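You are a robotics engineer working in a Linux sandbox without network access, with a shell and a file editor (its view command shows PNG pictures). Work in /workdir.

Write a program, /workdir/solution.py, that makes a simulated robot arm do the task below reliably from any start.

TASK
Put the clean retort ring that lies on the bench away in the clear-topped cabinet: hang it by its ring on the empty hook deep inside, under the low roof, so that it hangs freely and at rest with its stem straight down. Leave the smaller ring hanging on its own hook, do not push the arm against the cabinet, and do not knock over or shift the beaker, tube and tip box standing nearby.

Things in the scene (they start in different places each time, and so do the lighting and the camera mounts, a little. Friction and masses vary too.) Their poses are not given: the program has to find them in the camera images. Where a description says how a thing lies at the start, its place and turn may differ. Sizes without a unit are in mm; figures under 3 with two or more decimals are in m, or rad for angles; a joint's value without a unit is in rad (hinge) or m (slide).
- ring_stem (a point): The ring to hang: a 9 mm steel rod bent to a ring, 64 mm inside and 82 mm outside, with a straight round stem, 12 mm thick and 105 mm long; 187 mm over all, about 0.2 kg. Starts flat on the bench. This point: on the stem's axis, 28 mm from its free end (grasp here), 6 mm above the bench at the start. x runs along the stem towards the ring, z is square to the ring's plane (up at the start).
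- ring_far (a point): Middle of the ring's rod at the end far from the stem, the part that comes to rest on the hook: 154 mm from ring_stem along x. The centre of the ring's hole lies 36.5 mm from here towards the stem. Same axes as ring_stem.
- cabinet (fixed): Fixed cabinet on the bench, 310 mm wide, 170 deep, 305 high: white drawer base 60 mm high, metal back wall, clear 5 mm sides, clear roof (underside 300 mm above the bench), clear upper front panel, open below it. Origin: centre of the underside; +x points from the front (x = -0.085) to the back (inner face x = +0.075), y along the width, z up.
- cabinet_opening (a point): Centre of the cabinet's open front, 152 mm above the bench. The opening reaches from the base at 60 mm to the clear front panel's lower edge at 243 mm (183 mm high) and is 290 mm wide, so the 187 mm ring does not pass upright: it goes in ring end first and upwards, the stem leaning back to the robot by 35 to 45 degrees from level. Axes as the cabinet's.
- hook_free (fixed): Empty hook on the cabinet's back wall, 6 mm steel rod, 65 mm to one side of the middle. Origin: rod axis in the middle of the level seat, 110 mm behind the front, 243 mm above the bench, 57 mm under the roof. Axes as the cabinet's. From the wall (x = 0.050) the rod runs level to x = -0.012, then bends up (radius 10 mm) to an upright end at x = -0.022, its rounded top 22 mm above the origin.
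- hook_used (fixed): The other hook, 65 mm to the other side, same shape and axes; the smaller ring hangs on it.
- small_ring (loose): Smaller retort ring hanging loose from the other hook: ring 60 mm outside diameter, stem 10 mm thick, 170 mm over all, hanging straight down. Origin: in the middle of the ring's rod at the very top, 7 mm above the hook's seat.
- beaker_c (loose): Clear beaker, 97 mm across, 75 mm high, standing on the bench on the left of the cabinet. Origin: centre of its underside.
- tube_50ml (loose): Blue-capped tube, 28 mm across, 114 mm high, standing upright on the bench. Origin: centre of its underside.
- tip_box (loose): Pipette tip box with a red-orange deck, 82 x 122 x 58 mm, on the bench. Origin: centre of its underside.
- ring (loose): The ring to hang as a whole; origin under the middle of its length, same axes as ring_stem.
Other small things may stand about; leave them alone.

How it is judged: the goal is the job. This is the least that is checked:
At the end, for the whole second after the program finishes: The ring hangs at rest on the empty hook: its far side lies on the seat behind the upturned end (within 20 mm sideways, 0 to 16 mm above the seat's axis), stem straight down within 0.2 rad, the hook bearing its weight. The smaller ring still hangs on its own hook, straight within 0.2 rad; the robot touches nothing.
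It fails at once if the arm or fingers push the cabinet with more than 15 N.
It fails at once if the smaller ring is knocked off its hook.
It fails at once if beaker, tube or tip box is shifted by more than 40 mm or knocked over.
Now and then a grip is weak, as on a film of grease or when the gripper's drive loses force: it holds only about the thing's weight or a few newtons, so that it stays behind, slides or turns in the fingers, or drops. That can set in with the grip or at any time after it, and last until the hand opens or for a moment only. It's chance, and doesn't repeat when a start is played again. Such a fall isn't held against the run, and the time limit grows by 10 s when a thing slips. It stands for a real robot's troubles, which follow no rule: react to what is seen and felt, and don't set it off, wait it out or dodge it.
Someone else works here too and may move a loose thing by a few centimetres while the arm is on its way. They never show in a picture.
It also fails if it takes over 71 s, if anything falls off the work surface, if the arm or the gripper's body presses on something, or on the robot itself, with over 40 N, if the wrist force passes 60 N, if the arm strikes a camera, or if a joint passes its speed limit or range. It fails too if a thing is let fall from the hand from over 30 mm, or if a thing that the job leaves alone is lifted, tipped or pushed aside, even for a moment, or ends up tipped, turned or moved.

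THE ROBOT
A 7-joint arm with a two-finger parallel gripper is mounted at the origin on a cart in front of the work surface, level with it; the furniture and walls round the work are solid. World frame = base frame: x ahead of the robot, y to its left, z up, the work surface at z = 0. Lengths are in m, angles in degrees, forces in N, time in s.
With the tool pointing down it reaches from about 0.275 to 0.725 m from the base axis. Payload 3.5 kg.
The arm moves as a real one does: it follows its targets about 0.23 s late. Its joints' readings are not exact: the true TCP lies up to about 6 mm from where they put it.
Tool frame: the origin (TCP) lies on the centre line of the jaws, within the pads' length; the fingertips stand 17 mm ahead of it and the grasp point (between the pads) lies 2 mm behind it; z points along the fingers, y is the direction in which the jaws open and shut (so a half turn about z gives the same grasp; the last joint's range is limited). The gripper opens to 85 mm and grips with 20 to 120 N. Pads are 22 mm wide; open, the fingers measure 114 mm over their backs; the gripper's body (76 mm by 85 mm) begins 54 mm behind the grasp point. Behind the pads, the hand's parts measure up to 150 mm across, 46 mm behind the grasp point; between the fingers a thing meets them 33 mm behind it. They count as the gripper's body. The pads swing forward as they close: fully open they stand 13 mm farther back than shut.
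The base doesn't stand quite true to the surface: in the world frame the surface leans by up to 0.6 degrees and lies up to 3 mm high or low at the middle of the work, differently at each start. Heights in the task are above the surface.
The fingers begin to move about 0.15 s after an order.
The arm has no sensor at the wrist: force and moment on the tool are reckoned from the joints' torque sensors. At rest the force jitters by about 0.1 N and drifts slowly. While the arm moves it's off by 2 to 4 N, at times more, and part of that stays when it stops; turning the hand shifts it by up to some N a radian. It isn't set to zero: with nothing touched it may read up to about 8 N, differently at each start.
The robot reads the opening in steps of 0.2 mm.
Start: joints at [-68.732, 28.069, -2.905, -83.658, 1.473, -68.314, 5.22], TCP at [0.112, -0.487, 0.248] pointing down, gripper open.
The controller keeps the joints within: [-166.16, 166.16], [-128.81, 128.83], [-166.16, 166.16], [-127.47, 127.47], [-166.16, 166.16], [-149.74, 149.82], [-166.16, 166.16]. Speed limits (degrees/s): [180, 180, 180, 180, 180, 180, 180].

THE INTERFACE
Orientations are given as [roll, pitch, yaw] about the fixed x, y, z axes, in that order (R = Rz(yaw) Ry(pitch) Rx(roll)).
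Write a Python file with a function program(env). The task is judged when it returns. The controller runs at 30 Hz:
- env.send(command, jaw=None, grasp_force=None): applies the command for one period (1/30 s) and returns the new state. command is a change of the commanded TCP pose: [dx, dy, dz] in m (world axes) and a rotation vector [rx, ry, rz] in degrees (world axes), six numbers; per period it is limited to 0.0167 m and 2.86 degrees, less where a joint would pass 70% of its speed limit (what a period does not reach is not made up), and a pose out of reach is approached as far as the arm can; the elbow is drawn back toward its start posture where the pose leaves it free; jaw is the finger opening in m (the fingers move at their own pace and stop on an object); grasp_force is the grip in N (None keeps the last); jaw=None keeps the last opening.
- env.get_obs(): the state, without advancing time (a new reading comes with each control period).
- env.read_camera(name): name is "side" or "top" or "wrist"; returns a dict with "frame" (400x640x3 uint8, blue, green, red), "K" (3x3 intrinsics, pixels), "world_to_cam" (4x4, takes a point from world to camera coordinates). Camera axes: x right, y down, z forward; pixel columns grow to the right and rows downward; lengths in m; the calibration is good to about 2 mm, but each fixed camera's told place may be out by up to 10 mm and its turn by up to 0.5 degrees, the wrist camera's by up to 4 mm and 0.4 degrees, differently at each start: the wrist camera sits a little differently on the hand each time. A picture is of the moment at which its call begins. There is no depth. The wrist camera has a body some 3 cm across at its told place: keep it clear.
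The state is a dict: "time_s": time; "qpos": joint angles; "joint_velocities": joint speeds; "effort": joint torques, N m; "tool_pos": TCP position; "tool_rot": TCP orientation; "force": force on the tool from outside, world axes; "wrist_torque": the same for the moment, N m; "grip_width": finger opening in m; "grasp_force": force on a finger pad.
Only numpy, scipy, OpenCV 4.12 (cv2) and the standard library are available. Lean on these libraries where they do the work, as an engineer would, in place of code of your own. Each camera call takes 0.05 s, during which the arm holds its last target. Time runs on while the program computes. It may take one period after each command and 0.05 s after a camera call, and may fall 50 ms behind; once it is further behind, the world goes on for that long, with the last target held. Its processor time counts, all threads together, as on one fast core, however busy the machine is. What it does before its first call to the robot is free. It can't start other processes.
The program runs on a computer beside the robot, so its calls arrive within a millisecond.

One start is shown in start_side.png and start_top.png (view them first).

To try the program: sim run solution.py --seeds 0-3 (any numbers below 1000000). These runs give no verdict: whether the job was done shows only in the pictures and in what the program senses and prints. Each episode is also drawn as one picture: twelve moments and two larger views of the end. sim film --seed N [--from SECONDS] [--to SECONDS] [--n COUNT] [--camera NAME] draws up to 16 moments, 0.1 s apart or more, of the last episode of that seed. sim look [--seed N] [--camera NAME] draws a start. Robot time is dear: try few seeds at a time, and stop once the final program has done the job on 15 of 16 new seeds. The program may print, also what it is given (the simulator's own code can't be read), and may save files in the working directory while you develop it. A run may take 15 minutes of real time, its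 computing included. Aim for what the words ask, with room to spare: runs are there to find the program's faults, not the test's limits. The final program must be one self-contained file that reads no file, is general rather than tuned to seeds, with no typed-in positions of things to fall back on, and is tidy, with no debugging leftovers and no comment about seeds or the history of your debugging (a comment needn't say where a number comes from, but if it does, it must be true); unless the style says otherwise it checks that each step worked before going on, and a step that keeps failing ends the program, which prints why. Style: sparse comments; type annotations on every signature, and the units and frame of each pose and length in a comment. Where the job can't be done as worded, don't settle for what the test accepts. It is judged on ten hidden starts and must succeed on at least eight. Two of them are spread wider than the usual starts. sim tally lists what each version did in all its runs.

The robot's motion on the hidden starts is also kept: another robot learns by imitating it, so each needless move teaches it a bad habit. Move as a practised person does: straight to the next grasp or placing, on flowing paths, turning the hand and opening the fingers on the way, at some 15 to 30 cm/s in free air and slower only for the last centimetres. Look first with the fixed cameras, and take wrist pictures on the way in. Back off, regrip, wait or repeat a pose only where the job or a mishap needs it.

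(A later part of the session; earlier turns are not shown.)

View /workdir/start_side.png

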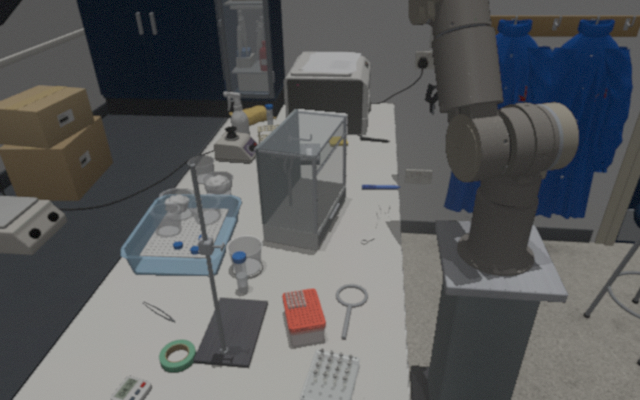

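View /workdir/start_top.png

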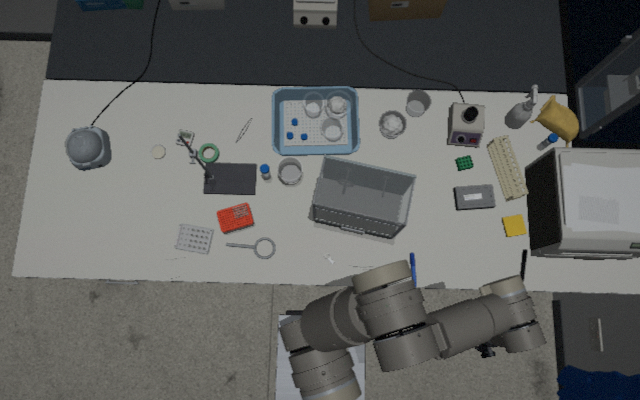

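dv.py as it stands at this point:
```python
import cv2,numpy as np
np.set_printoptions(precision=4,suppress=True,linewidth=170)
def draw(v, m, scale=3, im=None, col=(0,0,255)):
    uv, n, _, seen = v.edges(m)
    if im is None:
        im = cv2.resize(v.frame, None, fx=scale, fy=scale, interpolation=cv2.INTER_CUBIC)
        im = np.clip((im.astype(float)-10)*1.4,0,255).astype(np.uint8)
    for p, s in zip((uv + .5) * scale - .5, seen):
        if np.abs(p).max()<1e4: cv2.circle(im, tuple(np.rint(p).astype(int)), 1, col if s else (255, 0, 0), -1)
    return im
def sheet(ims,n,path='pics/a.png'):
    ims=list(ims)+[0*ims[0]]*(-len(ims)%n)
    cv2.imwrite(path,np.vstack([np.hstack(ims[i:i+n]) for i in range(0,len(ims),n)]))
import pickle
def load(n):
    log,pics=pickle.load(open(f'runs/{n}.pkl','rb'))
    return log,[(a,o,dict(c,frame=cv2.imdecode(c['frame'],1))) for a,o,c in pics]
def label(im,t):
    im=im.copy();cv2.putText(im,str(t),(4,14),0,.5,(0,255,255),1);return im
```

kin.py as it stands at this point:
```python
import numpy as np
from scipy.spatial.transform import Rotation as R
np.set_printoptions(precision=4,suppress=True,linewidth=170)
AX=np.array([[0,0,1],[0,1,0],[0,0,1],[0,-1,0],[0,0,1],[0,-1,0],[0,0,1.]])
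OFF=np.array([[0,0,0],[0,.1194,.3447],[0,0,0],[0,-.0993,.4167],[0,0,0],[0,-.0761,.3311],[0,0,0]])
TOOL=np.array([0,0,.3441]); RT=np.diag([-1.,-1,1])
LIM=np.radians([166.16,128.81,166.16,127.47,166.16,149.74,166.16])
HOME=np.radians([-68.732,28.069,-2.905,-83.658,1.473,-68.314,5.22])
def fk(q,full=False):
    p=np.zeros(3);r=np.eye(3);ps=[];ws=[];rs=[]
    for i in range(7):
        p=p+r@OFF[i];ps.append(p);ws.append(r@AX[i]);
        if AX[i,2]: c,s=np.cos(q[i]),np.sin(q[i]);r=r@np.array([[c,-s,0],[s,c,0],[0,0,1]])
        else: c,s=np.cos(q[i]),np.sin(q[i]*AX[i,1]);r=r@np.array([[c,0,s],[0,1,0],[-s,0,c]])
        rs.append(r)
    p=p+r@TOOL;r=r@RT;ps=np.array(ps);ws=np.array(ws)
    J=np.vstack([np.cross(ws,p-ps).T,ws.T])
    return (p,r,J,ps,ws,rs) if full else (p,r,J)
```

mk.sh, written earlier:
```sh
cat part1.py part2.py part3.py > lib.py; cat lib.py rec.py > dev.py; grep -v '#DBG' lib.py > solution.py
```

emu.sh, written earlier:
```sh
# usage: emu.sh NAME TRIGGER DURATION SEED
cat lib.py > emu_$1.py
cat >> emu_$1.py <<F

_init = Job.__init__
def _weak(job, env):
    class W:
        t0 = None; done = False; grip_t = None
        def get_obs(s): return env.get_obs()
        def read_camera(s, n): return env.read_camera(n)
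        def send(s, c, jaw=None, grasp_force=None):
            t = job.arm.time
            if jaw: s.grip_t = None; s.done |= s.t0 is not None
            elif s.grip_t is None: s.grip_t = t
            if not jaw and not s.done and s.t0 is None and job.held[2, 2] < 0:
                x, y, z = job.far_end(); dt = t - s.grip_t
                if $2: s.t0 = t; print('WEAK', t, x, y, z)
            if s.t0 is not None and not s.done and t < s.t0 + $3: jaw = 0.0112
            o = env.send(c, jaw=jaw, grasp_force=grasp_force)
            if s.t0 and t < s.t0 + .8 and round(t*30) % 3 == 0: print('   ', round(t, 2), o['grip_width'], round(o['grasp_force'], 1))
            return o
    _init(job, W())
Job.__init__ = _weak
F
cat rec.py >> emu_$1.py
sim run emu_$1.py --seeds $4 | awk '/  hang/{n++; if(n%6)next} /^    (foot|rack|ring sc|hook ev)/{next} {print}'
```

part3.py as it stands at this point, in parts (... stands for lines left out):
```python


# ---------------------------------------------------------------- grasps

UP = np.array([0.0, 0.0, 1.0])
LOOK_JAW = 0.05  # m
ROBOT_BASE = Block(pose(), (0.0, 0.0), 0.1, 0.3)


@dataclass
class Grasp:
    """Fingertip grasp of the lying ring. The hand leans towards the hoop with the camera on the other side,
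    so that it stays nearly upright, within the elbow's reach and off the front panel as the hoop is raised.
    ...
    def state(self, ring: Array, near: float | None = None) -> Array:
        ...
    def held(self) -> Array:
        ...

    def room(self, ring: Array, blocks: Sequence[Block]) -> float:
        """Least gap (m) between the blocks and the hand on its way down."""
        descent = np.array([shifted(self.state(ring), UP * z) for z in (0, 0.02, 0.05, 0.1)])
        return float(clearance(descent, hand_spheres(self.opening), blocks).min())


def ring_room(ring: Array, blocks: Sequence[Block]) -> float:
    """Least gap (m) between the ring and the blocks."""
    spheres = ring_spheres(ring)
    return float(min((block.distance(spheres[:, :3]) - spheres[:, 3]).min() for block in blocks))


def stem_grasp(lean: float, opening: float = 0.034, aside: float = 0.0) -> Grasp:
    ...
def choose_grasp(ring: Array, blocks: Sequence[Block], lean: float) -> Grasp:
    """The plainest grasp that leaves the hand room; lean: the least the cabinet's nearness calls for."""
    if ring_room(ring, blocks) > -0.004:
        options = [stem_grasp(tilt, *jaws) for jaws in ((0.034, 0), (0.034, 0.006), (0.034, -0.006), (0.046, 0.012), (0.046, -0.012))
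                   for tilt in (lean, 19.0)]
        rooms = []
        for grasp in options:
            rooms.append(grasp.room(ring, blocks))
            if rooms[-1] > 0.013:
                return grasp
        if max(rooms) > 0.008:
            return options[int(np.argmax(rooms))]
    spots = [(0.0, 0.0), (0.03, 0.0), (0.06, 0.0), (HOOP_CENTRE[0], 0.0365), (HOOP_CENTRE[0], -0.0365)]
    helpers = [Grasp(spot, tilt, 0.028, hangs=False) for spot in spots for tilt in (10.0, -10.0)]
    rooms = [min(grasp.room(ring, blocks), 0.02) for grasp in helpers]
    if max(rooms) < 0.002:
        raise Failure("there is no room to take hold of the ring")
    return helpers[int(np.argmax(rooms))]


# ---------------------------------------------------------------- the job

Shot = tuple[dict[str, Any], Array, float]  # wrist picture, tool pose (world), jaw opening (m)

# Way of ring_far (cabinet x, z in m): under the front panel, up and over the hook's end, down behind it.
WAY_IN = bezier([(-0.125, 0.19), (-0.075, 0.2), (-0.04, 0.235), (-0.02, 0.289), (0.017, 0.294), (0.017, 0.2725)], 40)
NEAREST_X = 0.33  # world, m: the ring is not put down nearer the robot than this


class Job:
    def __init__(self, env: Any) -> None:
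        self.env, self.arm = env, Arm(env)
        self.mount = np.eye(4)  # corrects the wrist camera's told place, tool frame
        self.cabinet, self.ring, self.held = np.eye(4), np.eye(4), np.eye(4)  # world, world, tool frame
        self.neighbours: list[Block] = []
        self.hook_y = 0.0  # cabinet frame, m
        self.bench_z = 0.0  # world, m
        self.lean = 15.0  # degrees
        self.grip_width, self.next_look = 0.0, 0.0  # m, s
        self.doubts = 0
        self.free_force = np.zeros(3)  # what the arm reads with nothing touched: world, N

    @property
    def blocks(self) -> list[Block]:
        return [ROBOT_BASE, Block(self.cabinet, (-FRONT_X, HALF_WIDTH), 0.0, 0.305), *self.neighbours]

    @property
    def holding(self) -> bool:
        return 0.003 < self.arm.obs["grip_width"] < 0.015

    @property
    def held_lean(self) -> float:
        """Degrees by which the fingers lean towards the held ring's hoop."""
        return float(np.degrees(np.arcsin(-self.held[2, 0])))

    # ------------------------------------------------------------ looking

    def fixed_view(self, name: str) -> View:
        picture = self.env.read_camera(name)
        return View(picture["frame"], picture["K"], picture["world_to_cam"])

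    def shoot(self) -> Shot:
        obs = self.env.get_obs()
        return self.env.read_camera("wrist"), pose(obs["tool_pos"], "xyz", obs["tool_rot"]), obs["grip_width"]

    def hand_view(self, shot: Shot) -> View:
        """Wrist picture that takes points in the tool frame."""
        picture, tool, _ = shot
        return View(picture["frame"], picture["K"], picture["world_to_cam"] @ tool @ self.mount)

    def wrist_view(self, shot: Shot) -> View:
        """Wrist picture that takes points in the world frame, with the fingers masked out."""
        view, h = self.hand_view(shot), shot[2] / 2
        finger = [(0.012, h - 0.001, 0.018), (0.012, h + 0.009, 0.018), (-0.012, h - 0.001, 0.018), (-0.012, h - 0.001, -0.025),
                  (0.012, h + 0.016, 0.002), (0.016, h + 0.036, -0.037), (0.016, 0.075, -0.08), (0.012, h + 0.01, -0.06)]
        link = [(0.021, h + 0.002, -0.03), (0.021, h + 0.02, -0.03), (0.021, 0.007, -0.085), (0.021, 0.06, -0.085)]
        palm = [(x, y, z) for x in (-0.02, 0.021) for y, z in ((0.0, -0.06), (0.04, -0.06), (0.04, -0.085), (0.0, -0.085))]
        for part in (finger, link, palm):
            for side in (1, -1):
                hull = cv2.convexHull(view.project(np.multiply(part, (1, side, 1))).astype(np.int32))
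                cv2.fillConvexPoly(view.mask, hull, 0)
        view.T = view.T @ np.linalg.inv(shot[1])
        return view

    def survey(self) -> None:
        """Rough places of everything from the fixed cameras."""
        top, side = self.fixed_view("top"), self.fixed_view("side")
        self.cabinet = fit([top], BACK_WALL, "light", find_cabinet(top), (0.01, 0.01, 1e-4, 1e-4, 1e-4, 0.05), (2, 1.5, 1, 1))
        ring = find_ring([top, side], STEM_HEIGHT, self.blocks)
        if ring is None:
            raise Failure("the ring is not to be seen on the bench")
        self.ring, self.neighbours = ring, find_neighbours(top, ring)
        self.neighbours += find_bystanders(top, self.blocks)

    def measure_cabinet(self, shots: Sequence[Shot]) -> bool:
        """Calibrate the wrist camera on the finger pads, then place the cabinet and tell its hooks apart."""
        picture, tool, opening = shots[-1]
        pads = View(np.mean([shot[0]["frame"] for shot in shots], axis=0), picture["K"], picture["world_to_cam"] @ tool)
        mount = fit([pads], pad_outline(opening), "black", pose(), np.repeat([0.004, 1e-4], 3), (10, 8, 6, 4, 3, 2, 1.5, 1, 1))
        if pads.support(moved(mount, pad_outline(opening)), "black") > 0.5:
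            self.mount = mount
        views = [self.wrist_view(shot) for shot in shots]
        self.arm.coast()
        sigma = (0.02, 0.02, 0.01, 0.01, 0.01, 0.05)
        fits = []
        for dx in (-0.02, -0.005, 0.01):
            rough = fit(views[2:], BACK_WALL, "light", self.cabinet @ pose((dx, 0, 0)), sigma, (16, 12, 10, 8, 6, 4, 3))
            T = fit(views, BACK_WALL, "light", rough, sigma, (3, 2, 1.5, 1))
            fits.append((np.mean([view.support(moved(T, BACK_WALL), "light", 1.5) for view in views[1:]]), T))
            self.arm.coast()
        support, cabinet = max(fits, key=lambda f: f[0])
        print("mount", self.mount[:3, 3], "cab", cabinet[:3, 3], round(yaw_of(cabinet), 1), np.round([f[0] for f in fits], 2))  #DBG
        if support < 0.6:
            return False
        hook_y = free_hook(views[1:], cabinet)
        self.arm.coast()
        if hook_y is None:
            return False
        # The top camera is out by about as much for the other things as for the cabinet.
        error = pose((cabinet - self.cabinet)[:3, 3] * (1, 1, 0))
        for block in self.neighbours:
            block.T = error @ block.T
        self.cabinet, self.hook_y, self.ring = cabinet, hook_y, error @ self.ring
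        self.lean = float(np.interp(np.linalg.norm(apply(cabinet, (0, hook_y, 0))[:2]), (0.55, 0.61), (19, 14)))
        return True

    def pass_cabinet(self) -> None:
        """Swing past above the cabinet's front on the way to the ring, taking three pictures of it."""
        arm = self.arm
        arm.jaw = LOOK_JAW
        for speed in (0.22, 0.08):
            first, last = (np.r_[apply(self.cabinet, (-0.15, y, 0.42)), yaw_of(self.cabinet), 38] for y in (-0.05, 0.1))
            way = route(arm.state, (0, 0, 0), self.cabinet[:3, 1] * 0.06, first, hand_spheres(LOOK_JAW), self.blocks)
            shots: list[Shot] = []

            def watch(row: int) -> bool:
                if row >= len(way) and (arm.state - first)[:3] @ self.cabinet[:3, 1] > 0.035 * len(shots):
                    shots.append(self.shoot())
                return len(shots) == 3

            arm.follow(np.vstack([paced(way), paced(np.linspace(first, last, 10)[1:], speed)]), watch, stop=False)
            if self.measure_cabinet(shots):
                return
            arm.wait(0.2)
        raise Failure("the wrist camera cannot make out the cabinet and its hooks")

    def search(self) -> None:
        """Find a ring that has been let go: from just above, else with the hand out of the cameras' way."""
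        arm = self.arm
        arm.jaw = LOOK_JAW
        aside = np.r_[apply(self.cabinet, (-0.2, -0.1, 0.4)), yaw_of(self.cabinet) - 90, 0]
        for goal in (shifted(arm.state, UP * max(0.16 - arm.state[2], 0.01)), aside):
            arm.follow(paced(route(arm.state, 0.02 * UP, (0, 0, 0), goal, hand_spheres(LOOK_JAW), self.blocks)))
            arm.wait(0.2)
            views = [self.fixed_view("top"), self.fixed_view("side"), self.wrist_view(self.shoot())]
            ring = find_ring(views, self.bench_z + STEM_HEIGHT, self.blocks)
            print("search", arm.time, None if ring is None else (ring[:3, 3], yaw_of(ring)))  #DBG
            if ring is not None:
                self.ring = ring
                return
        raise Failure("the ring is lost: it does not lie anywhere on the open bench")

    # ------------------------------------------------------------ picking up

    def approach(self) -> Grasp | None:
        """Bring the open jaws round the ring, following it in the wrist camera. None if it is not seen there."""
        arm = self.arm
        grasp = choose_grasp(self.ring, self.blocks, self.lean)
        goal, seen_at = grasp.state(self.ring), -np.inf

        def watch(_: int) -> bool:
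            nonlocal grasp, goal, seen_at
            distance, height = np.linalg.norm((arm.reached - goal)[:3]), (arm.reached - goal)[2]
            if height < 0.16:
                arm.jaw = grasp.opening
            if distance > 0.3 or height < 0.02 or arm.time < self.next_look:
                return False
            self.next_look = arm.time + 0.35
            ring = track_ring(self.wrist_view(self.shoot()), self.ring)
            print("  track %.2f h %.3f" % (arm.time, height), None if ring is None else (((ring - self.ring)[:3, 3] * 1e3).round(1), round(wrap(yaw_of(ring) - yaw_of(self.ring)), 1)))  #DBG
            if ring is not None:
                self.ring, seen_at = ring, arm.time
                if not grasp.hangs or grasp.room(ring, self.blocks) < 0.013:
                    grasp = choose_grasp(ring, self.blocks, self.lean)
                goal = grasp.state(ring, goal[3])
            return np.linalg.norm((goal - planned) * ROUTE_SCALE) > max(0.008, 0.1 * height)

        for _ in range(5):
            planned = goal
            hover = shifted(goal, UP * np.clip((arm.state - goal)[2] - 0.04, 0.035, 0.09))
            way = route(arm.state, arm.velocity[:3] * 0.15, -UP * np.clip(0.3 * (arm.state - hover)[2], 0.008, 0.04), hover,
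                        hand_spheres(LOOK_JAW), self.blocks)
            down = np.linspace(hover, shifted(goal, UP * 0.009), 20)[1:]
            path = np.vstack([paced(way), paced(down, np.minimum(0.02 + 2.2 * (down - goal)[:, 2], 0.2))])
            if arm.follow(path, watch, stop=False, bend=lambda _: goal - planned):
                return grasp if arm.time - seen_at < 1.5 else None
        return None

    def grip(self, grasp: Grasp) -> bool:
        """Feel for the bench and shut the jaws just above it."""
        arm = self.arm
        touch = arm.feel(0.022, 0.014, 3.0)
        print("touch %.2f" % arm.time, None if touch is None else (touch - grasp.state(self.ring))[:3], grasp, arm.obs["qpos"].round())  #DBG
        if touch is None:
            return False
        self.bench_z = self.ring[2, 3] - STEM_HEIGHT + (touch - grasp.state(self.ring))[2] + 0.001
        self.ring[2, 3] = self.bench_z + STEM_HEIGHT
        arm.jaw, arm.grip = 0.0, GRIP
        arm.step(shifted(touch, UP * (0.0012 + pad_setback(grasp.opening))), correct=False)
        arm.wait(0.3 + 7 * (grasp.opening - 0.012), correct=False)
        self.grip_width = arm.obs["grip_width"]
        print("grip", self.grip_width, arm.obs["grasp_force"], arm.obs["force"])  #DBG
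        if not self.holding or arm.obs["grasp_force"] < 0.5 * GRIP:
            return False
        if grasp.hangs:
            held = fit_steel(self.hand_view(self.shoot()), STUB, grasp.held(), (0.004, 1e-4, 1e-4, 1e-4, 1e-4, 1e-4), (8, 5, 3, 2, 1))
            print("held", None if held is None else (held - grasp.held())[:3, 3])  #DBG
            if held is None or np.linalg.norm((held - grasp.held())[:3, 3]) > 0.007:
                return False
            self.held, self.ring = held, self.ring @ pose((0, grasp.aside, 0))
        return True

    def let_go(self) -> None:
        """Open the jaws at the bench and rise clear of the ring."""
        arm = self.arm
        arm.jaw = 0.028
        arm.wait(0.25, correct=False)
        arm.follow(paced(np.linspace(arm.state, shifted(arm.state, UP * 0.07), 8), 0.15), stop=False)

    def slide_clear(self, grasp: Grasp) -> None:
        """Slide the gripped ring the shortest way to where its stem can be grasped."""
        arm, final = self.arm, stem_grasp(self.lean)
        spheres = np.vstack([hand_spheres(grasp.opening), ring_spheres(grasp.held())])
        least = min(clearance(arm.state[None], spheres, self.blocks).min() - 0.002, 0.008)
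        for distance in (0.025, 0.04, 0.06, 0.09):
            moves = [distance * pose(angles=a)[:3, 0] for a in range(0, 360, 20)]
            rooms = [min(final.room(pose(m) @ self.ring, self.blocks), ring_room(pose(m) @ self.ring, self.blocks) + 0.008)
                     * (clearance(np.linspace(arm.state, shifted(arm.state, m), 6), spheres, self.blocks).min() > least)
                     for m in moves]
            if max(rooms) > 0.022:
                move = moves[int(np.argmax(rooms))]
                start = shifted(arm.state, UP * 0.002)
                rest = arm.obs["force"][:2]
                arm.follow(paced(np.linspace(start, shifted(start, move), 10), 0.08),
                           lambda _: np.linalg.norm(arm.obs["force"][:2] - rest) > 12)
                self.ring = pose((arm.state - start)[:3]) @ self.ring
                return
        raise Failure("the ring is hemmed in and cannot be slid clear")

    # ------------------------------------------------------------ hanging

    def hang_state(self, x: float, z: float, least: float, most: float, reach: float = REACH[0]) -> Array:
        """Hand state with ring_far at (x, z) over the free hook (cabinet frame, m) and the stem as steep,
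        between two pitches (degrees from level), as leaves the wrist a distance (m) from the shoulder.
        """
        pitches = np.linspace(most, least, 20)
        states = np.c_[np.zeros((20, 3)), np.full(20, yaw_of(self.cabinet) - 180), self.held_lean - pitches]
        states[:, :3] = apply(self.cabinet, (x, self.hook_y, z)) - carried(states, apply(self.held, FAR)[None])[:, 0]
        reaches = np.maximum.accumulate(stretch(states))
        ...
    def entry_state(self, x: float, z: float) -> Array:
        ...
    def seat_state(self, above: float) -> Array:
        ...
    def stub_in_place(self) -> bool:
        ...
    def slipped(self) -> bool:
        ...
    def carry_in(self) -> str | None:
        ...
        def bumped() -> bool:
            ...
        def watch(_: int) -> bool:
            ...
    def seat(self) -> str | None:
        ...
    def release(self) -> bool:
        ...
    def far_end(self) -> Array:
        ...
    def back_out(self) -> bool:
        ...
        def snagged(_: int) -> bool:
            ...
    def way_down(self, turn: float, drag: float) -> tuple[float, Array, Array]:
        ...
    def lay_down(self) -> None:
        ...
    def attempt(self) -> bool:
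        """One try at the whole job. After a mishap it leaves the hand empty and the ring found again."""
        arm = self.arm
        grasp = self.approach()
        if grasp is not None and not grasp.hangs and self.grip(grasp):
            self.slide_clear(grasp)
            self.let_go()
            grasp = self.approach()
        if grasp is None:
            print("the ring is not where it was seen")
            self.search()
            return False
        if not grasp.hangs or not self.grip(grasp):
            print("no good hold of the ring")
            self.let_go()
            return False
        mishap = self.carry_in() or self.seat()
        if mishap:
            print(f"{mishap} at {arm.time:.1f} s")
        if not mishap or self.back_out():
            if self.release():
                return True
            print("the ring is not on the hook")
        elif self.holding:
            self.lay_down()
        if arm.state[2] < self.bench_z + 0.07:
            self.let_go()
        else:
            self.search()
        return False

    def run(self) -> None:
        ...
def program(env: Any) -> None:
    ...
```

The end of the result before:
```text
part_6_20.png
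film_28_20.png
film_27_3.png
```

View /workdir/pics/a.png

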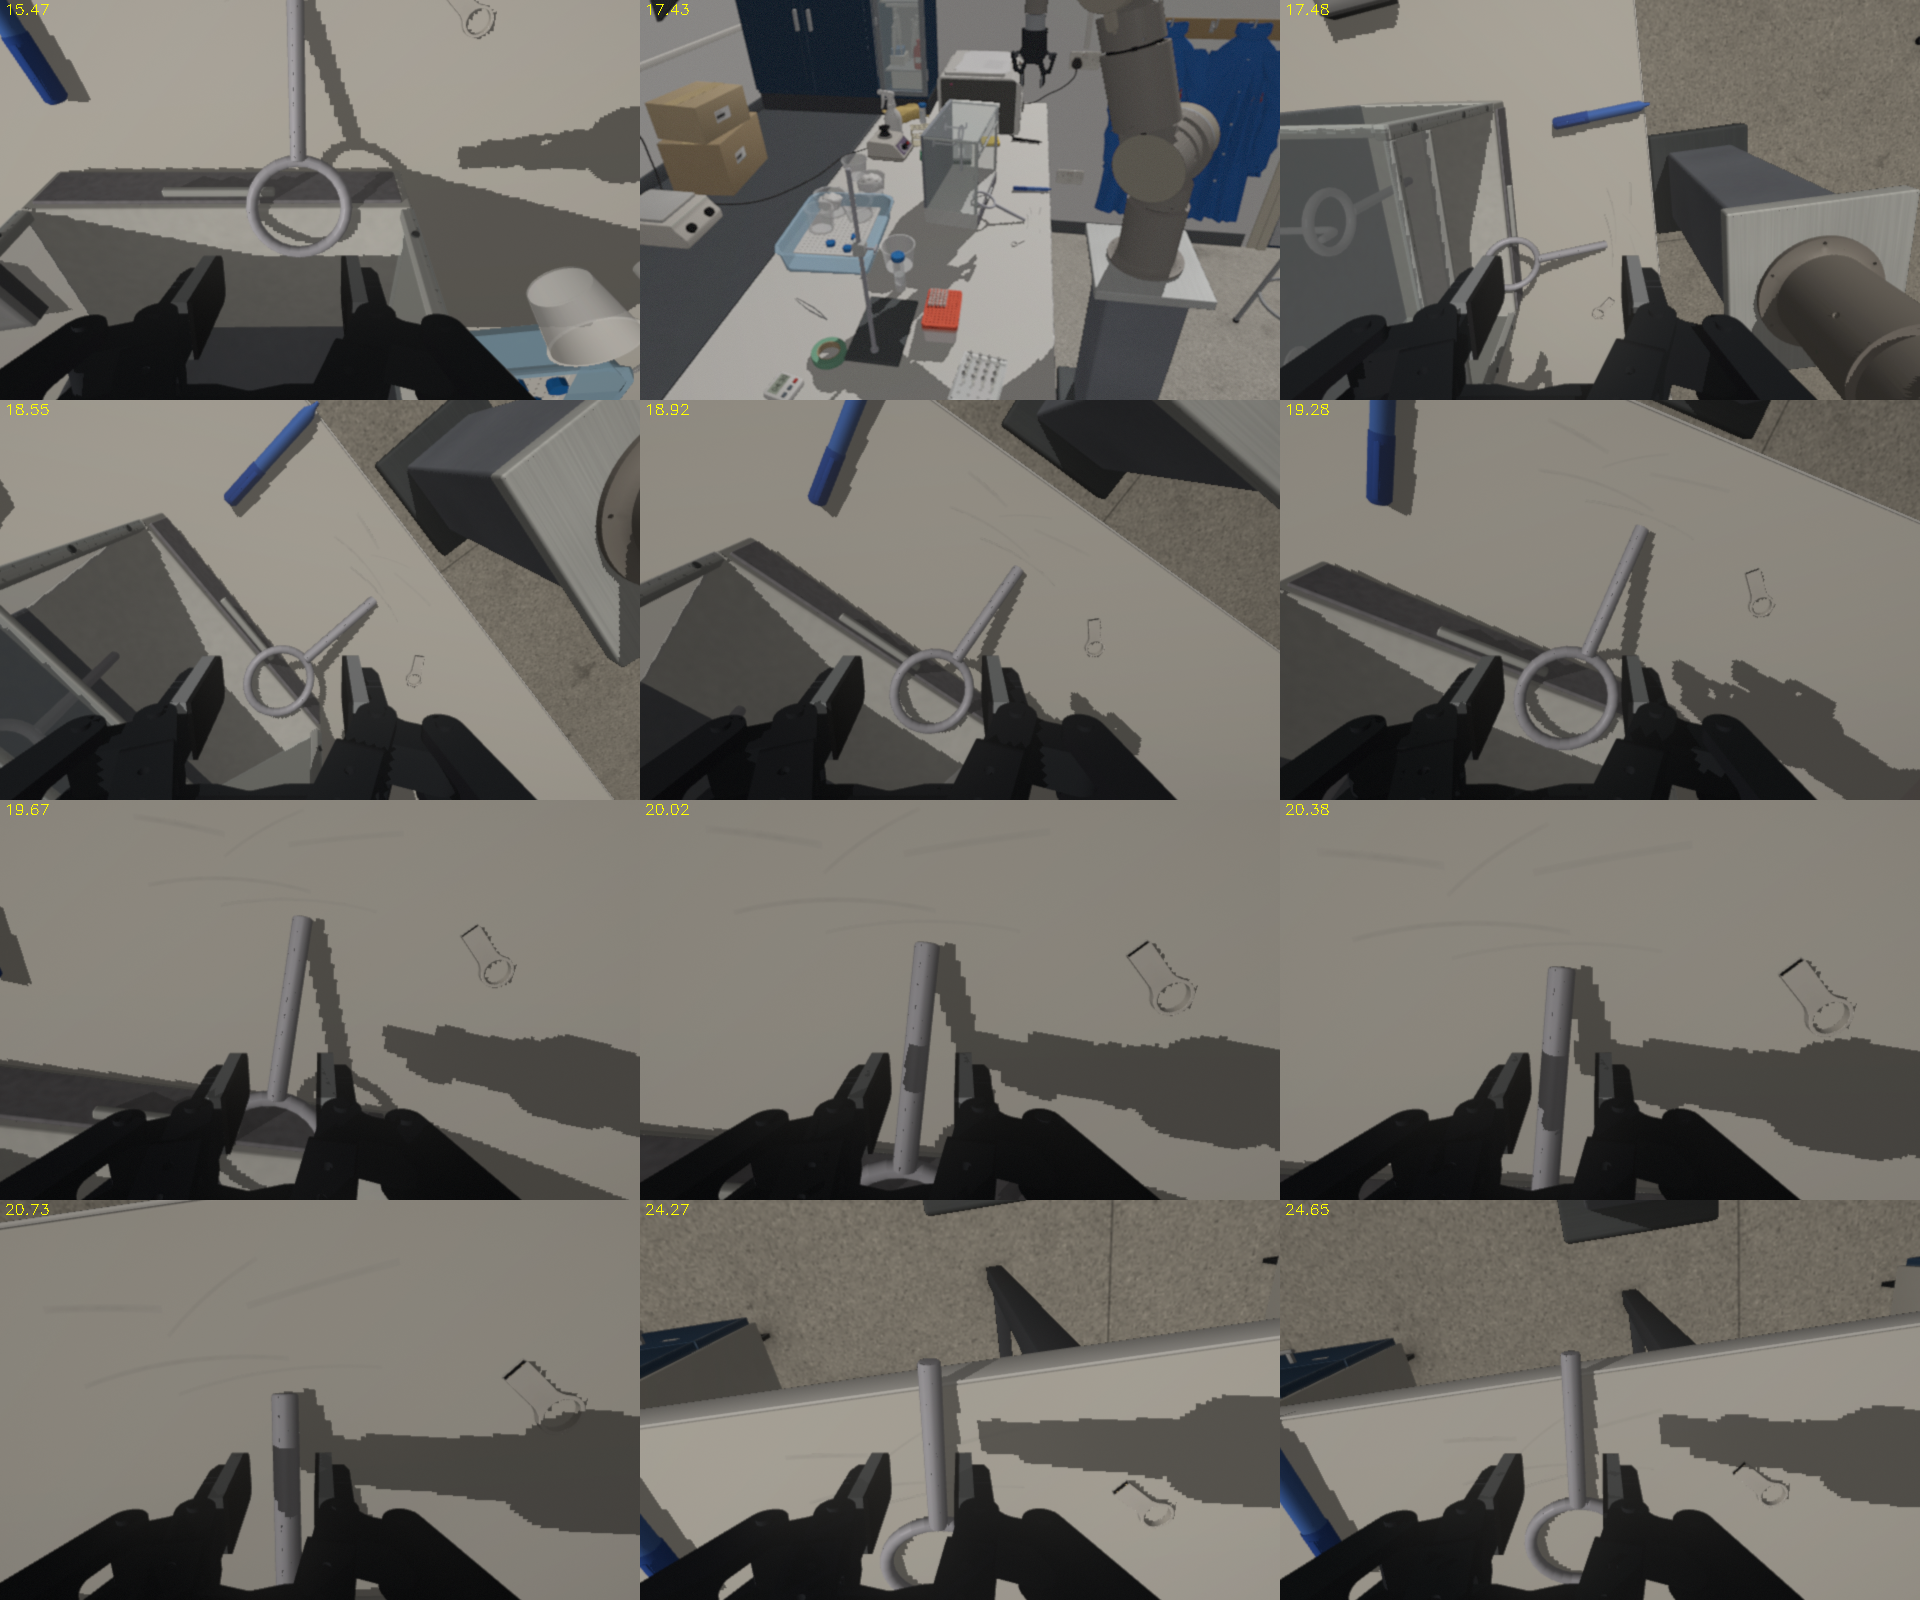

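```bash
cd /workdir && python3 - <<'E'
s=open('part3.py').read()
s=s.replace('''def ring_room(''','''PROPPED = Grasp((0.0, 0.0), -10.0, 0.034, hangs=False)  # for a fallen ring whose hoop leans on something


def ring_room(''')
s=s.replace('''    if ring_room(ring, blocks) > -0.004:
''','''    room = ring_room(ring, blocks)
    if room < -0.012 and PROPPED.room(ring, blocks) > 0.008:
        return PROPPED
    if room > -0.004:
''')
a=s.index("    def slide_clear("); b=s.index("    # ------------------------------------------------------------ hanging")
s=s[:a]+'''    def slide_clear(self, grasp: Grasp) -> None:
        """Slide the gripped ring the shortest way to where its stem can be grasped."""
        arm, final = self.arm, stem_grasp(self.lean)
        spheres = np.vstack([hand_spheres(grasp.opening), ring_spheres(grasp.held())])
        least = min(clearance(arm.state[None], spheres, self.blocks).min() - 0.002, 0.008)
        spare_x = max(min(self.ring[0, 3], apply(self.ring, FAR)[0]) - NEAREST_X, 0.005)

        def room(move: Array) -> float:
            way, ring = np.linspace(arm.state, shifted(arm.state, move), 6), pose(move) @ self.ring
            if move[0] < -spare_x or clearance(way, spheres, self.blocks).min() < least:
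                return 0.0
            return min(final.room(ring, self.blocks), ring_room(ring, self.blocks) + 0.008)

        for distance in (0.025, 0.04, 0.06, 0.09):
            move = max((distance * pose(angles=angle)[:3, 0] for angle in range(0, 360, 20)), key=room)
            if room(move) > (0.022 if distance < 0.09 else 0.013):
                start, rest = shifted(arm.state, UP * 0.002), arm.obs["force"][:2]
                if not arm.follow(paced(np.linspace(start, shifted(start, move), 10), 0.08),
                                  lambda _: np.linalg.norm(arm.obs["force"][:2] - rest) > 12):
                    arm.halt()
                self.ring = pose((arm.state - start)[:3]) @ self.ring
                return
        raise Failure("the ring is hemmed in and cannot be slid clear")

'''+s[b:]
s=s.replace('''            self.slide_clear(grasp)
            self.let_go()
''','''            if grasp is PROPPED:
                self.held = stem_grasp(self.lean).held()
                self.lay_down()
            else:
                self.slide_clear(grasp)
            self.let_go()
''')
s=s.replace("NEAREST_X = 0.33  # world, m: the ring is not put down nearer the robot than this\n","")
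s=s.replace("ROBOT_BASE = Block(","NEAREST_X = 0.33  # world, m: the ring is not put down nearer the robot than this\nROBOT_BASE = Block(")
open('part3.py','w').write(s)
E
sh mk.sh; OMP_NUM_THREADS=1 OPENBLAS_NUM_THREADS=1 python3 fake.py 1 131 | grep -E "FAIL|SLIDE"; sh emu.sh b "x > -0.05 and abs(y) < .1" 99 20 > b.log & sh emu.sh e "dt > 1.5" 0.3 5 > e.log & wait; cat b.log e.log
```

```text
  2 r 0.637 rel  17 T 20.6 lost   0 q2  -10  52 q3  -36  31 q4 -123 q5  -33  47 q7  -42 138 | hand  30 ring  33 panel 14 stem 13 tip 10 roof 15 pitch 27 45 tilt -31 lean 14 0 SLIDE
  7 r 0.619 rel   5 T 21.9 lost   0 q2  -13  51 q3  -44  16 q4 -116 q5   -1  52 q7  -56 134 | hand  28 ring  33 panel 14 stem 13 tip 10 roof 15 pitch 29 46 tilt -32 lean 14 0 SLIDE
 13 r 0.652 rel  11 T 22.9 lost   0 q2   -7  52 q3  -38  24 q4 -111 q5   -8  70 q7 -105 127 | hand  23 ring  32 panel 13 stem 13 tip 10 roof 15 pitch 38 52 tilt -38 lean 14 0 SLIDE
 25 r 0.689 rel  10 T 22.5 lost   0 q2   -2  51 q3  -30  17 q4 -108 q5    0  62 q7  -74 133 | hand  27 ring  33 panel 13 stem 13 tip 10 roof 15 pitch 40 52 tilt -38 lean 14 0 SLIDE
 28 r 0.554 rel  -8 T 19.9 lost   0 q2  -26  56 q3  -68  61 q4 -127 q5  -28  57 q7    2 166 | hand  10 ring  33 panel 13 stem 10 tip 10 roof 15 pitch 23 39 tilt -22 lean 18 0 SLIDE
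 55 r 0.581 rel  -1 T 21.5 lost   0 q2  -21  54 q3  -51  21 q4 -122 q5  -21  41 q7  -41 159 | hand  30 ring  33 panel 14 stem  9 tip 10 roof 15 pitch 22 39 tilt -22 lean 16 0 SLIDE
 71 r 0.587 rel  -0 T 21.2 lost   0 q2  -20  52 q3  -49  21 q4 -121 q5   -9  41 q7  -44 155 | hand  23 ring  34 panel 14 stem  9 tip 10 roof 15 pitch 23 39 tilt -24 lean 16 0 SLIDE
 76 r 0.637 rel  12 T 21.4 lost   0 q2  -10  48 q3  -44  19 q4 -119 q5  -17  45 q7  -33 144 | hand  27 ring  34 panel 14 stem 12 tip 10 roof 15 pitch 27 44 tilt -30 lean 14 0 SLIDE
 80 r 0.573 rel  -5 T 22.5 lost   0 q2  -22  49 q3  -61  25 q4 -124 q5  -11  51 q7 -111 166 | hand  27 ring  34 panel 14 stem 10 tip 10 roof 15 pitch 24 40 tilt -24 lean 16 0 SLIDE
 86 r 0.673 rel   4 T 20.4 lost   0 q2   -5  53 q3  -36  17 q4 -116 q5  -21  50 q7  -10 164 | hand  24 ring  33 panel 13 stem 13 tip 10 roof 15 pitch 34 52 tilt -38 lean 14 0 SLIDE
 91 r 0.641 rel  -1 T 20.5 lost   9 q2  -11  60 q3  -25  36 q4 -120 q5  -38  45 q7    4 166 | hand  23 ring  34 panel 14 stem 13 tip 10 roof 15 pitch 29 48 tilt -34 lean 14 0 SLIDE
 93 r 0.576 rel  10 T 19.5 lost   1 q2  -19  51 q3  -26  49 q4 -124 q5  -27  39 q7  -29 164 | hand  34 ring  34 panel 14 stem 12 tip 10 roof 15 pitch 26 42 tilt -26 lean 16 0 SLIDE
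125 r 0.535 rel  -4 T 22.5 lost   1 q2  -30  54 q3  -55  32 q4 -127 q5  -27  40 q7 -104 166 | hand  22 ring  34 panel 14 stem  7 tip 10 roof 14 pitch 21 33 tilt -14 lean 19 0 SLIDE
seed 20: stopped at 27.32 s: the arm or the gripper's body pressed on something with over 40 N (arm wrist1 on cabinet_c6) (27.32 s, 1.07 s of it while the program computed)
  peaks (forces smoothed over 0.04 s; joint_speed as a share of its limit): {'wrist_N': 36.81, 'joint_speed': 0.4}; upsets: ['ring was moved 26 mm at 4.3 s']
  printed:
    mount [-0.0003 -0.0011 -0.004 ] cab [ 0.5576 -0.2347  0.0056] -6.7 [0.84 0.84 0.84]
      track 4.30 h 0.232 (array([-9.4, -2.8, -0.9]), -0.7)
      track 4.65 h 0.191 (array([-21.5,  16.6,  -0.3]), 0.0)
      track 5.02 h 0.156 (array([-0.5,  0.9,  0. ]), -0.1)
      track 5.37 h 0.119 (array([-0.8,  0.8, -0. ]), 0.1)
      track 5.72 h 0.073 (array([-0.5,  0.3, -0. ]), -0.1)
      track 6.07 h 0.036 (array([-0.1, -0. , -0. ]), -0.1)
    touch 7.42 [ 0.      0.     -0.0024] Grasp(spot=(-0.004642228296992346, 0.0), lean=15.642228296992345, opening=0.034, aside=0, hangs=True) [  22.   45.   11.  -98.    9.  -44. -121.]
    grip 0.007968 88.69170973543078 [ 12.5856 -11.0253   0.2233]
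    held [0.0007 0.     0.    ]
    the ring slipped in the jaws at 8.1 s
    lay 8.1 0.0 [  0.3852   0.2539   0.0221 145.0834  15.6422] [  0.3852   0.2539   0.0221 145.0834  15.6422]
      track 9.53 h 0.047 (array([ 0.8, -0. , -0. ]), 0.0)
      track 9.88 h 0.052 (array([ 0.1,  0.1, -0. ]), -0.0)
      track 10.23 h 0.020 (array([-0.3,  0.1, -0. ]), -0.1)
    touch 11.25 [ 0.0003 -0.0001 -0.001 ] Grasp(spot=(-0.004642228296992346, 0.0), lean=15.642228296992345, opening=0.034, aside=0, hangs=True) [  26.   46.    6.  -95.   14.  -46. -125.]
    grip 0.007968 89.76916274386895 [12.0643 -9.8948  7.1078]
    held [0.0011 0.     0.    ]
    WEAK 18.0 -0.048046570000042366 0.06373723373548973 0.23738525642361613
        18.0 0.007968 88.2
        18.1 0.007968 88.2
    the ring slipped in the jaws at 18.2 s
        18.2 0.011288 12.7
        18.3 0.011288 12.5
        18.4 0.011288 11.1
    GONE 18.4667
        18.5 0.011122 0.0
        18.6 0.011122 0.0
        18.7 0.00083 0.0
    search 19.1667 None
    search 21.1667 (array([ 0.3661, -0.1561,  0.0035]), -8.000000000000025)
      track 22.35 h 0.284 (array([18.5, 15.3,  1.9]), 9.6)
      track 22.72 h 0.219 (array([ 4.9, -1.8,  1. ]), -1.0)
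      track 23.07 h 0.155 None
      track 23.45 h 0.085 (array([-16.9,  -3.9,   0. ]), -7.6)
      track 23.81 h 0.053 (array([-0.2, -0.3,  0. ]), -1.0)
      track 24.16 h 0.027 (array([-0.4, -0.3,  0. ]), -0.9)
    touch 24.98 [0.0002 0.0001 0.0032] Grasp(spot=(0.0, 0.0), lean=-10.0, opening=0.034, aside=0.0, hangs=False) [  -9.   41.  -10. -118.   34.  -14.  140.]
    grip 0.00913 92.56296878613739 [14.549  -7.3645 15.8179]
    lay 25.475 0.298 [   0.3705   -0.1467    0.0217 -188.3716  -10.    ] [   0.3329   -0.2083    0.0217 -168.3716   15.6422]
    lay 26.1417 0.264 [   0.3605   -0.1585    0.0217 -183.8644   -9.4004] [   0.3277   -0.2228    0.0217 -163.8644   15.6422]
    saved 58441
seed 20 drawn, picture: /workdir/pics/film_30_20.png
1 run
seed 5: ran (28.4 s, 1.13 s of it while the program computed)
  peaks (forces smoothed over 0.04 s; joint_speed as a share of its limit): {'wrist_N': 21.38, 'joint_speed': 0.69}
  printed:
    mount [ 0.0023 -0.0003 -0.0003] cab [ 0.6163 -0.266   0.0028] -18.2 [0.95 0.95 0.95]
      track 3.90 h 0.263 None
      track 4.25 h 0.203 (array([-4.7, -5.1, -0. ]), -0.5)
      track 4.60 h 0.145 (array([-0.8, -0.2, -0. ]), -0.5)
      track 4.95 h 0.083 (array([-0.5, -0.1, -0. ]), -0.1)
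      track 5.31 h 0.043 (array([-0.1, -0.2, -0. ]), -0.0)
    touch 6.69 [ 0.      0.     -0.0019] Grasp(spot=(-0.003000000000000001, 0.0), lean=14.0, opening=0.034, aside=0, hangs=True) [ 14.  54.  10. -81. -24. -55. 140.]
    grip 0.007968 88.19053484003234 [ 3.6961 -2.9867 -3.0726]
    held [0.0003 0.     0.    ]
    WEAK 8.2167 -0.1855702749965806 0.4394293573082871 0.08878471868835493
    the ring slipped in the jaws at 8.4 s
    lay 8.3833 0.0 [   0.4504    0.0093    0.1296 -119.4848    4.6522] [   0.4279   -0.0305    0.0352 -119.4848   14.    ]
        8.49 0.011288 12.4
        8.59 0.011288 11.7
        8.69 0.009296 43.9
        8.79 0.009296 44.5
        8.89 0.009296 46.1
        8.99 0.009296 46.2
      track 11.93 h 0.048 (array([ 8.2, 12.3, -0. ]), -1.0)
      track 12.29 h 0.067 (array([ 0.2,  0.2, -0. ]), -0.2)
      track 12.64 h 0.031 (array([-0.3,  0.1, -0. ]), -0.2)
    touch 13.89 [ 0.0001 -0.     -0.0024] Grasp(spot=(-0.003000000000000001, 0.0), lean=14.0, opening=0.034, aside=0, hangs=True) [  19.   51.  -10. -100.   -4.  -40.  137.]
    grip 0.008134 90.16780278760206 [ 6.2775 -2.372   8.3163]
    held [-0.0005  0.      0.    ]
    seat 21.23 -0.006986793356789733 -37.9999979258761 [ -44.   28.   16. -114.   40.   -2.  127.]
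      hang 23.98 [ 0.0093 -0.0656  0.25  ] [306.8399 256.2361]
      hang 24.88 [ 0.0197 -0.0669  0.2504] [305.7175 262.1484]
      hang 25.78 [ 0.011  -0.0661  0.2501] [306.2214 257.2548]
      hang 26.68 [ 0.0143 -0.0663  0.2502] [306.1502 259.1197]
    the ring hangs at rest on its hook
    saved 68863
seed 5 drawn, picture: /workdir/pics/film_31_5.png
1 run
```

```bash
cd /workdir && sim film --seed 20 --camera side --from 26 --to 27.3 --n 2 ; sim film --seed 20 --camera top --from 26 --to 27.3 --n 2;  python3 - <<'E'
from dv import *
from lib import *
import kin
log,pics=load(58441)
for o,c,j in log:
    if 7.7<o['time_s']<8.8: print(round(o['time_s'],2),o['tool_pos'],o['grip_width'],round(o['grasp_force'],1),o['force'].round(1),j)
cab=pose((0.5576,-0.2347,0.0056),'z',-6.7);B=Block(cab,(.085,.155),0,.305)
for o,c,j in log[::2]:
    if 25.3<o['time_s']:
        p,r,J,ps,ws,rs=kin.fk(np.radians(o['qpos']),True); w=ps[5]; w1=w+.0761*rs[4]@(0,1,0)
        print(round(o['time_s'],2),o['tool_pos'],o['tool_rot'].round(),o['qpos'].round(),o['grip_width'],o['force'].round(),w,w1,B.distance(w).round(3),B.distance(w1).round(3))
E
```

View /workdir/pics/film_30_20.png

```text
picture: /workdir/pics/part_7_20.png
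picture: /workdir/pics/part_8_20.png
7.72 [0.386  0.2543 0.0177] 0.01328 7.1 [ 11.2 -10.8  11.2] 0.0
7.75 [0.3861 0.2542 0.018 ] 0.008964 69.9 [ 10.7 -11.6  13.5] 0.0
7.78 [0.386  0.2542 0.0181] 0.008134 90.1 [ 12.  -10.1   8.1] 0.0
7.82 [0.386  0.2542 0.0181] 0.007968 90.0 [ 12.2 -11.1   9.1] 0.0
7.85 [0.386  0.2541 0.0182] 0.007968 89.3 [ 12.  -10.1   4.1] 0.0
7.88 [0.386  0.2541 0.0183] 0.007968 88.9 [ 12.3 -11.    1.8] 0.0
7.92 [0.3859 0.2541 0.0183] 0.007968 88.7 [ 12.6 -11.    0.2] 0.0
8.0 [0.3853 0.254  0.0186] 0.007968 87.2 [ 11.7 -10.5  -2.5] 0.0
8.03 [0.3852 0.254  0.0188] 0.007968 86.6 [ 11.7 -10.8  -2.5] 0.0
8.07 [0.3851 0.254  0.0189] 0.007968 86.0 [ 11.3 -10.3  -2.5] 0.0
8.1 [0.3851 0.254  0.0191] 0.008798 65.0 [ 11.3 -10.3  -2.3] 0.0
8.2 [0.3848 0.2538 0.0196] 0.00913 59.5 [ 12.2 -10.2  -2.5] 0.0
8.23 [0.3847 0.2537 0.0198] 0.00913 59.6 [ 11.9 -10.2  -2.5] 0.0
8.27 [0.3845 0.2537 0.02  ] 0.00913 59.6 [ 11.6 -10.1  -2.6] 0.0
8.3 [0.3843 0.2536 0.0201] 0.00913 59.6 [ 11.2 -10.   -2.7] 0.0
8.33 [0.3842 0.2536 0.0203] 0.00913 59.6 [ 11.2 -10.5  -3.2] 0.0
8.37 [0.3843 0.2536 0.0206] 0.00913 59.6 [ 11.5 -10.7  -3.2] 0.0
8.4 [0.3843 0.2536 0.0209] 0.00913 59.6 [ 11.1 -10.7  -3.2] 0.0
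8.43 [0.3843 0.2536 0.0212] 0.00913 59.5 [ 11.  -10.7  -3.3] 0.0
8.47 [0.3844 0.2537 0.0214] 0.00913 59.5 [ 10.8 -10.8  -3.4] 0.0
8.5 [0.3846 0.2537 0.0216] 0.00913 59.5 [ 11.  -10.9  -3.5] 0.0
8.53 [0.3847 0.2537 0.0217] 0.00913 59.5 [ 11.1 -10.5  -3.9] 0.0
8.57 [0.3849 0.2538 0.0218] 0.00913 59.5 [ 11.  -10.5  -3.9] 0.0
8.6 [0.3851 0.2539 0.0219] 0.00913 59.5 [ 10.8 -10.7  -3.9] 0.0
8.63 [0.3853 0.2539 0.022 ] 0.00913 59.5 [ 10.9 -10.7  -3.7] 0.028
8.67 [0.3854 0.254  0.022 ] 0.00913 59.5 [ 11.1 -10.9  -3.6] 0.028
8.7 [0.3854 0.254  0.0219] 0.00913 59.6 [ 10.9 -11.   -3.9] 0.028
8.73 [0.3854 0.254  0.0218] 0.00913 59.6 [ 10.7 -10.8  -3.9] 0.028
8.77 [0.3855 0.2541 0.0218] 0.010458 24.4 [ 10.8 -11.   -3.5] 0.028
25.31 [ 0.3698 -0.1472  0.02  ] [-180.   10.  172.] [  -9.   41.  -10. -118.   34.  -14.  140.] 0.009296 [12. -4. 28.] [ 0.3107 -0.1383  0.3589] [ 0.3668 -0.0877  0.3673] 0.178 0.134
25.38 [ 0.3697 -0.1473  0.0201] [180.  10. 171.] [  -9.   41.  -10. -118.   34.  -14.  140.] 0.00913 [14. -6. 20.] [ 0.3106 -0.1384  0.359 ] [ 0.3668 -0.0877  0.3674] 0.178 0.134
25.44 [ 0.3697 -0.1473  0.0202] [-180.   10.  171.] [  -9.   41.  -10. -118.   34.  -14.  140.] 0.00913 [14. -7. 16.] [ 0.3106 -0.1383  0.3591] [ 0.3668 -0.0876  0.3675] 0.178 0.134
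25.57 [ 0.3697 -0.1473  0.0202] [-180.   10.  171.] [  -9.   41.  -10. -118.   34.  -14.  140.] 0.00913 [15. -8. 14.] [ 0.3107 -0.1383  0.3591] [ 0.3668 -0.0876  0.3675] 0.178 0.134
25.64 [ 0.3697 -0.1473  0.0202] [-180.   10.  171.] [  -9.   41.  -10. -118.   34.  -14.  140.] 0.00913 [15. -8. 13.] [ 0.3107 -0.1383  0.3591] [ 0.3668 -0.0876  0.3675] 0.178 0.134
25.71 [ 0.3696 -0.1473  0.0203] [-180.   10.  171.] [  -9.   41.  -10. -118.   34.  -14.  140.] 0.00913 [15. -8.  9.] [ 0.3107 -0.1384  0.3592] [ 0.3667 -0.0876  0.3676] 0.178 0.134
25.77 [ 0.3692 -0.1477  0.0204] [-180.   10.  172.] [  -9.   41.  -10. -118.   34.  -14.  140.] 0.00913 [15. -5.  6.] [ 0.3104 -0.1393  0.3593] [ 0.3665 -0.0885  0.3678] 0.178 0.135
25.84 [ 0.3678 -0.1488  0.0204] [180.  10. 173.] [ -10.   40.  -10. -118.   33.  -14.  139.] 0.00913 [15. -5.  4.] [ 0.3093 -0.1414  0.3594] [ 0.3654 -0.0907  0.368 ] 0.179 0.135
25.91 [ 0.3649 -0.1511  0.0204] [180.  10. 174.] [ -11.   40.   -9. -118.   33.  -15.  138.] 0.00913 [14. -6.  4.] [ 0.3073 -0.145   0.3596] [ 0.3635 -0.0945  0.3683] 0.181 0.137
25.98 [ 0.3609 -0.1548  0.0205] [180.   9. 175.] [ -12.   40.   -9. -119.   32.  -15.  136.] 0.00913 [13. -6.  2.] [ 0.3048 -0.1504  0.36  ] [ 0.3612 -0.1001  0.3686] 0.183 0.139
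26.04 [ 0.3566 -0.1598  0.0206] [180.   9. 177.] [ -13.   40.   -8. -119.   31.  -15.  134.] 0.00913 [12. -7. -0.] [ 0.3028 -0.1572  0.3605] [ 0.3593 -0.1069  0.369 ] 0.184 0.14
26.11 [ 0.3515 -0.1652  0.0206] [180.   8. 179.] [ -15.   39.   -8. -119.   29.  -16.  133.] 0.00913 [11. -8.  0.] [ 0.3015 -0.1644  0.361 ] [ 0.3579 -0.1139  0.3692] 0.185 0.14
26.24 [ 0.3521 -0.1662  0.021 ] [180.   8. 179.] [ -15.   39.   -8. -119.   29.  -16.  133.] 0.00913 [10. -9.  0.] [ 0.3024 -0.1658  0.3615] [ 0.3586 -0.1151  0.3696] 0.184 0.14
26.31 [ 0.3555 -0.1624  0.021 ] [180.   9. 178.] [ -14.   40.   -8. -119.   30.  -16.  134.] 0.00913 [12. -6.  0.] [ 0.3036 -0.1614  0.3612] [ 0.3597 -0.1108  0.3696] 0.183 0.139
26.38 [ 0.3582 -0.1606  0.0216] [180.   9. 178.] [ -14.   39.   -8. -119.   30.  -16.  134.] 0.00913 [12. -7.  1.] [ 0.3043 -0.1588  0.3614] [ 0.3605 -0.1081  0.37  ] 0.183 0.139
26.44 [ 0.3591 -0.1608  0.0221] [-180.    9.  177.] [ -14.   39.   -8. -119.   30.  -15.  134.] 0.00913 [12. -6.  0.] [ 0.3041 -0.1582  0.3618] [ 0.3603 -0.1076  0.3705] 0.183 0.139
26.51 [ 0.3578 -0.1621  0.0225] [-180.    9.  178.] [ -14.   39.   -8. -119.   30.  -15.  134.] 0.00913 [12. -6. -1.] [ 0.3024 -0.1596  0.3621] [ 0.3589 -0.1093  0.371 ] 0.185 0.141
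26.57 [ 0.3557 -0.1645  0.0225] [-180.    9.  179.] [ -15.   39.   -7. -119.   30.  -15.  133.] 0.00913 [12. -6.  0.] [ 0.3005 -0.1628  0.3621] [ 0.3572 -0.1128  0.3711] 0.186 0.142
26.64 [ 0.3532 -0.169   0.0225] [-180.    9.  180.] [ -16.   39.   -7. -119.   29.  -16.  131.] 0.00913 [13. -6.  1.] [ 0.2987 -0.1681  0.3623] [ 0.3555 -0.1182  0.3713] 0.187 0.143
26.71 [ 0.3492 -0.1739  0.0224] [-180.    9. -179.] [ -18.   39.   -7. -119.   28.  -16.  130.] 0.00913 [13. -6.  1.] [ 0.2972 -0.1747  0.3626] [ 0.3539 -0.1248  0.3713] 0.188 0.144
26.77 [ 0.3439 -0.1791  0.0222] [-180.    8. -177.] [ -19.   39.   -6. -119.   27.  -17.  128.] 0.00913 [11. -5. -1.] [ 0.2962 -0.1818  0.363 ] [ 0.3528 -0.1315  0.3713] 0.188 0.144
26.84 [ 0.3415 -0.1851  0.0228] [-180.    7. -175.] [ -19.   39.   -6. -118.   25.  -18.  127.] 0.00913 [12. -7.  0.] [ 0.298  -0.1889  0.3642] [ 0.3539 -0.1379  0.3718] 0.186 0.142
26.91 [ 0.3393 -0.1907  0.0227] [ 180.    6. -173.] [ -20.   39.   -7. -117.   23.  -20.  126.] 0.00913 [11. -5.  0.] [ 0.3023 -0.1954  0.3647] [ 0.3572 -0.1431  0.3714] 0.181 0.139
26.98 [ 0.3367 -0.1972  0.0226] [ 180.    5. -171.] [ -19.   40.   -8. -116.   21.  -21.  126.] 0.00913 [11. -5.  1.] [ 0.3085 -0.2018  0.3655] [ 0.3619 -0.1478  0.3706] 0.175 0.134
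27.04 [ 0.334  -0.2034  0.0222] [ 180.    3. -169.] [ -19.   41.   -9. -114.   19.  -24.  127.] 0.00913 [11. -4.  1.] [ 0.3174 -0.2069  0.3659] [ 0.3688 -0.1509  0.369 ] 0.166 0.127
27.11 [ 0.332  -0.2087  0.0218] [ 180.    0. -168.] [ -17.   43.  -10. -112.   17.  -26.  128.] 0.00913 [11. -4.  5.] [ 0.3304 -0.2101  0.3659] [ 0.3789 -0.1514  0.3664] 0.154 0.116
27.18 [ 0.3295 -0.2127  0.0209] [ 180.   -3. -166.] [ -15.   45.  -12. -110.   14.  -30.  130.] 0.00913 [10. -3.  2.] [ 0.3472 -0.2109  0.3645] [ 0.392  -0.1494  0.3619] 0.138 0.103
27.24 [ 0.3287 -0.2157  0.02  ] [ 179.   -6. -165.] [ -13.   47.  -13. -107.   11.  -33.  133.] 0.00913 [12.  2. 11.] [ 0.3666 -0.2094  0.3619] [ 0.4072 -0.1452  0.3562] 0.119 0.088
27.31 [ 0.3291 -0.2164  0.0198] [ 179.  -10. -164.] [ -11.   49.  -14. -104.    9.  -37.  135.] 0.00913 [13. 10. 31.] [ 0.3857 -0.2053  0.359 ] [ 0.4221 -0.139   0.3508] 0.101 0.073
```

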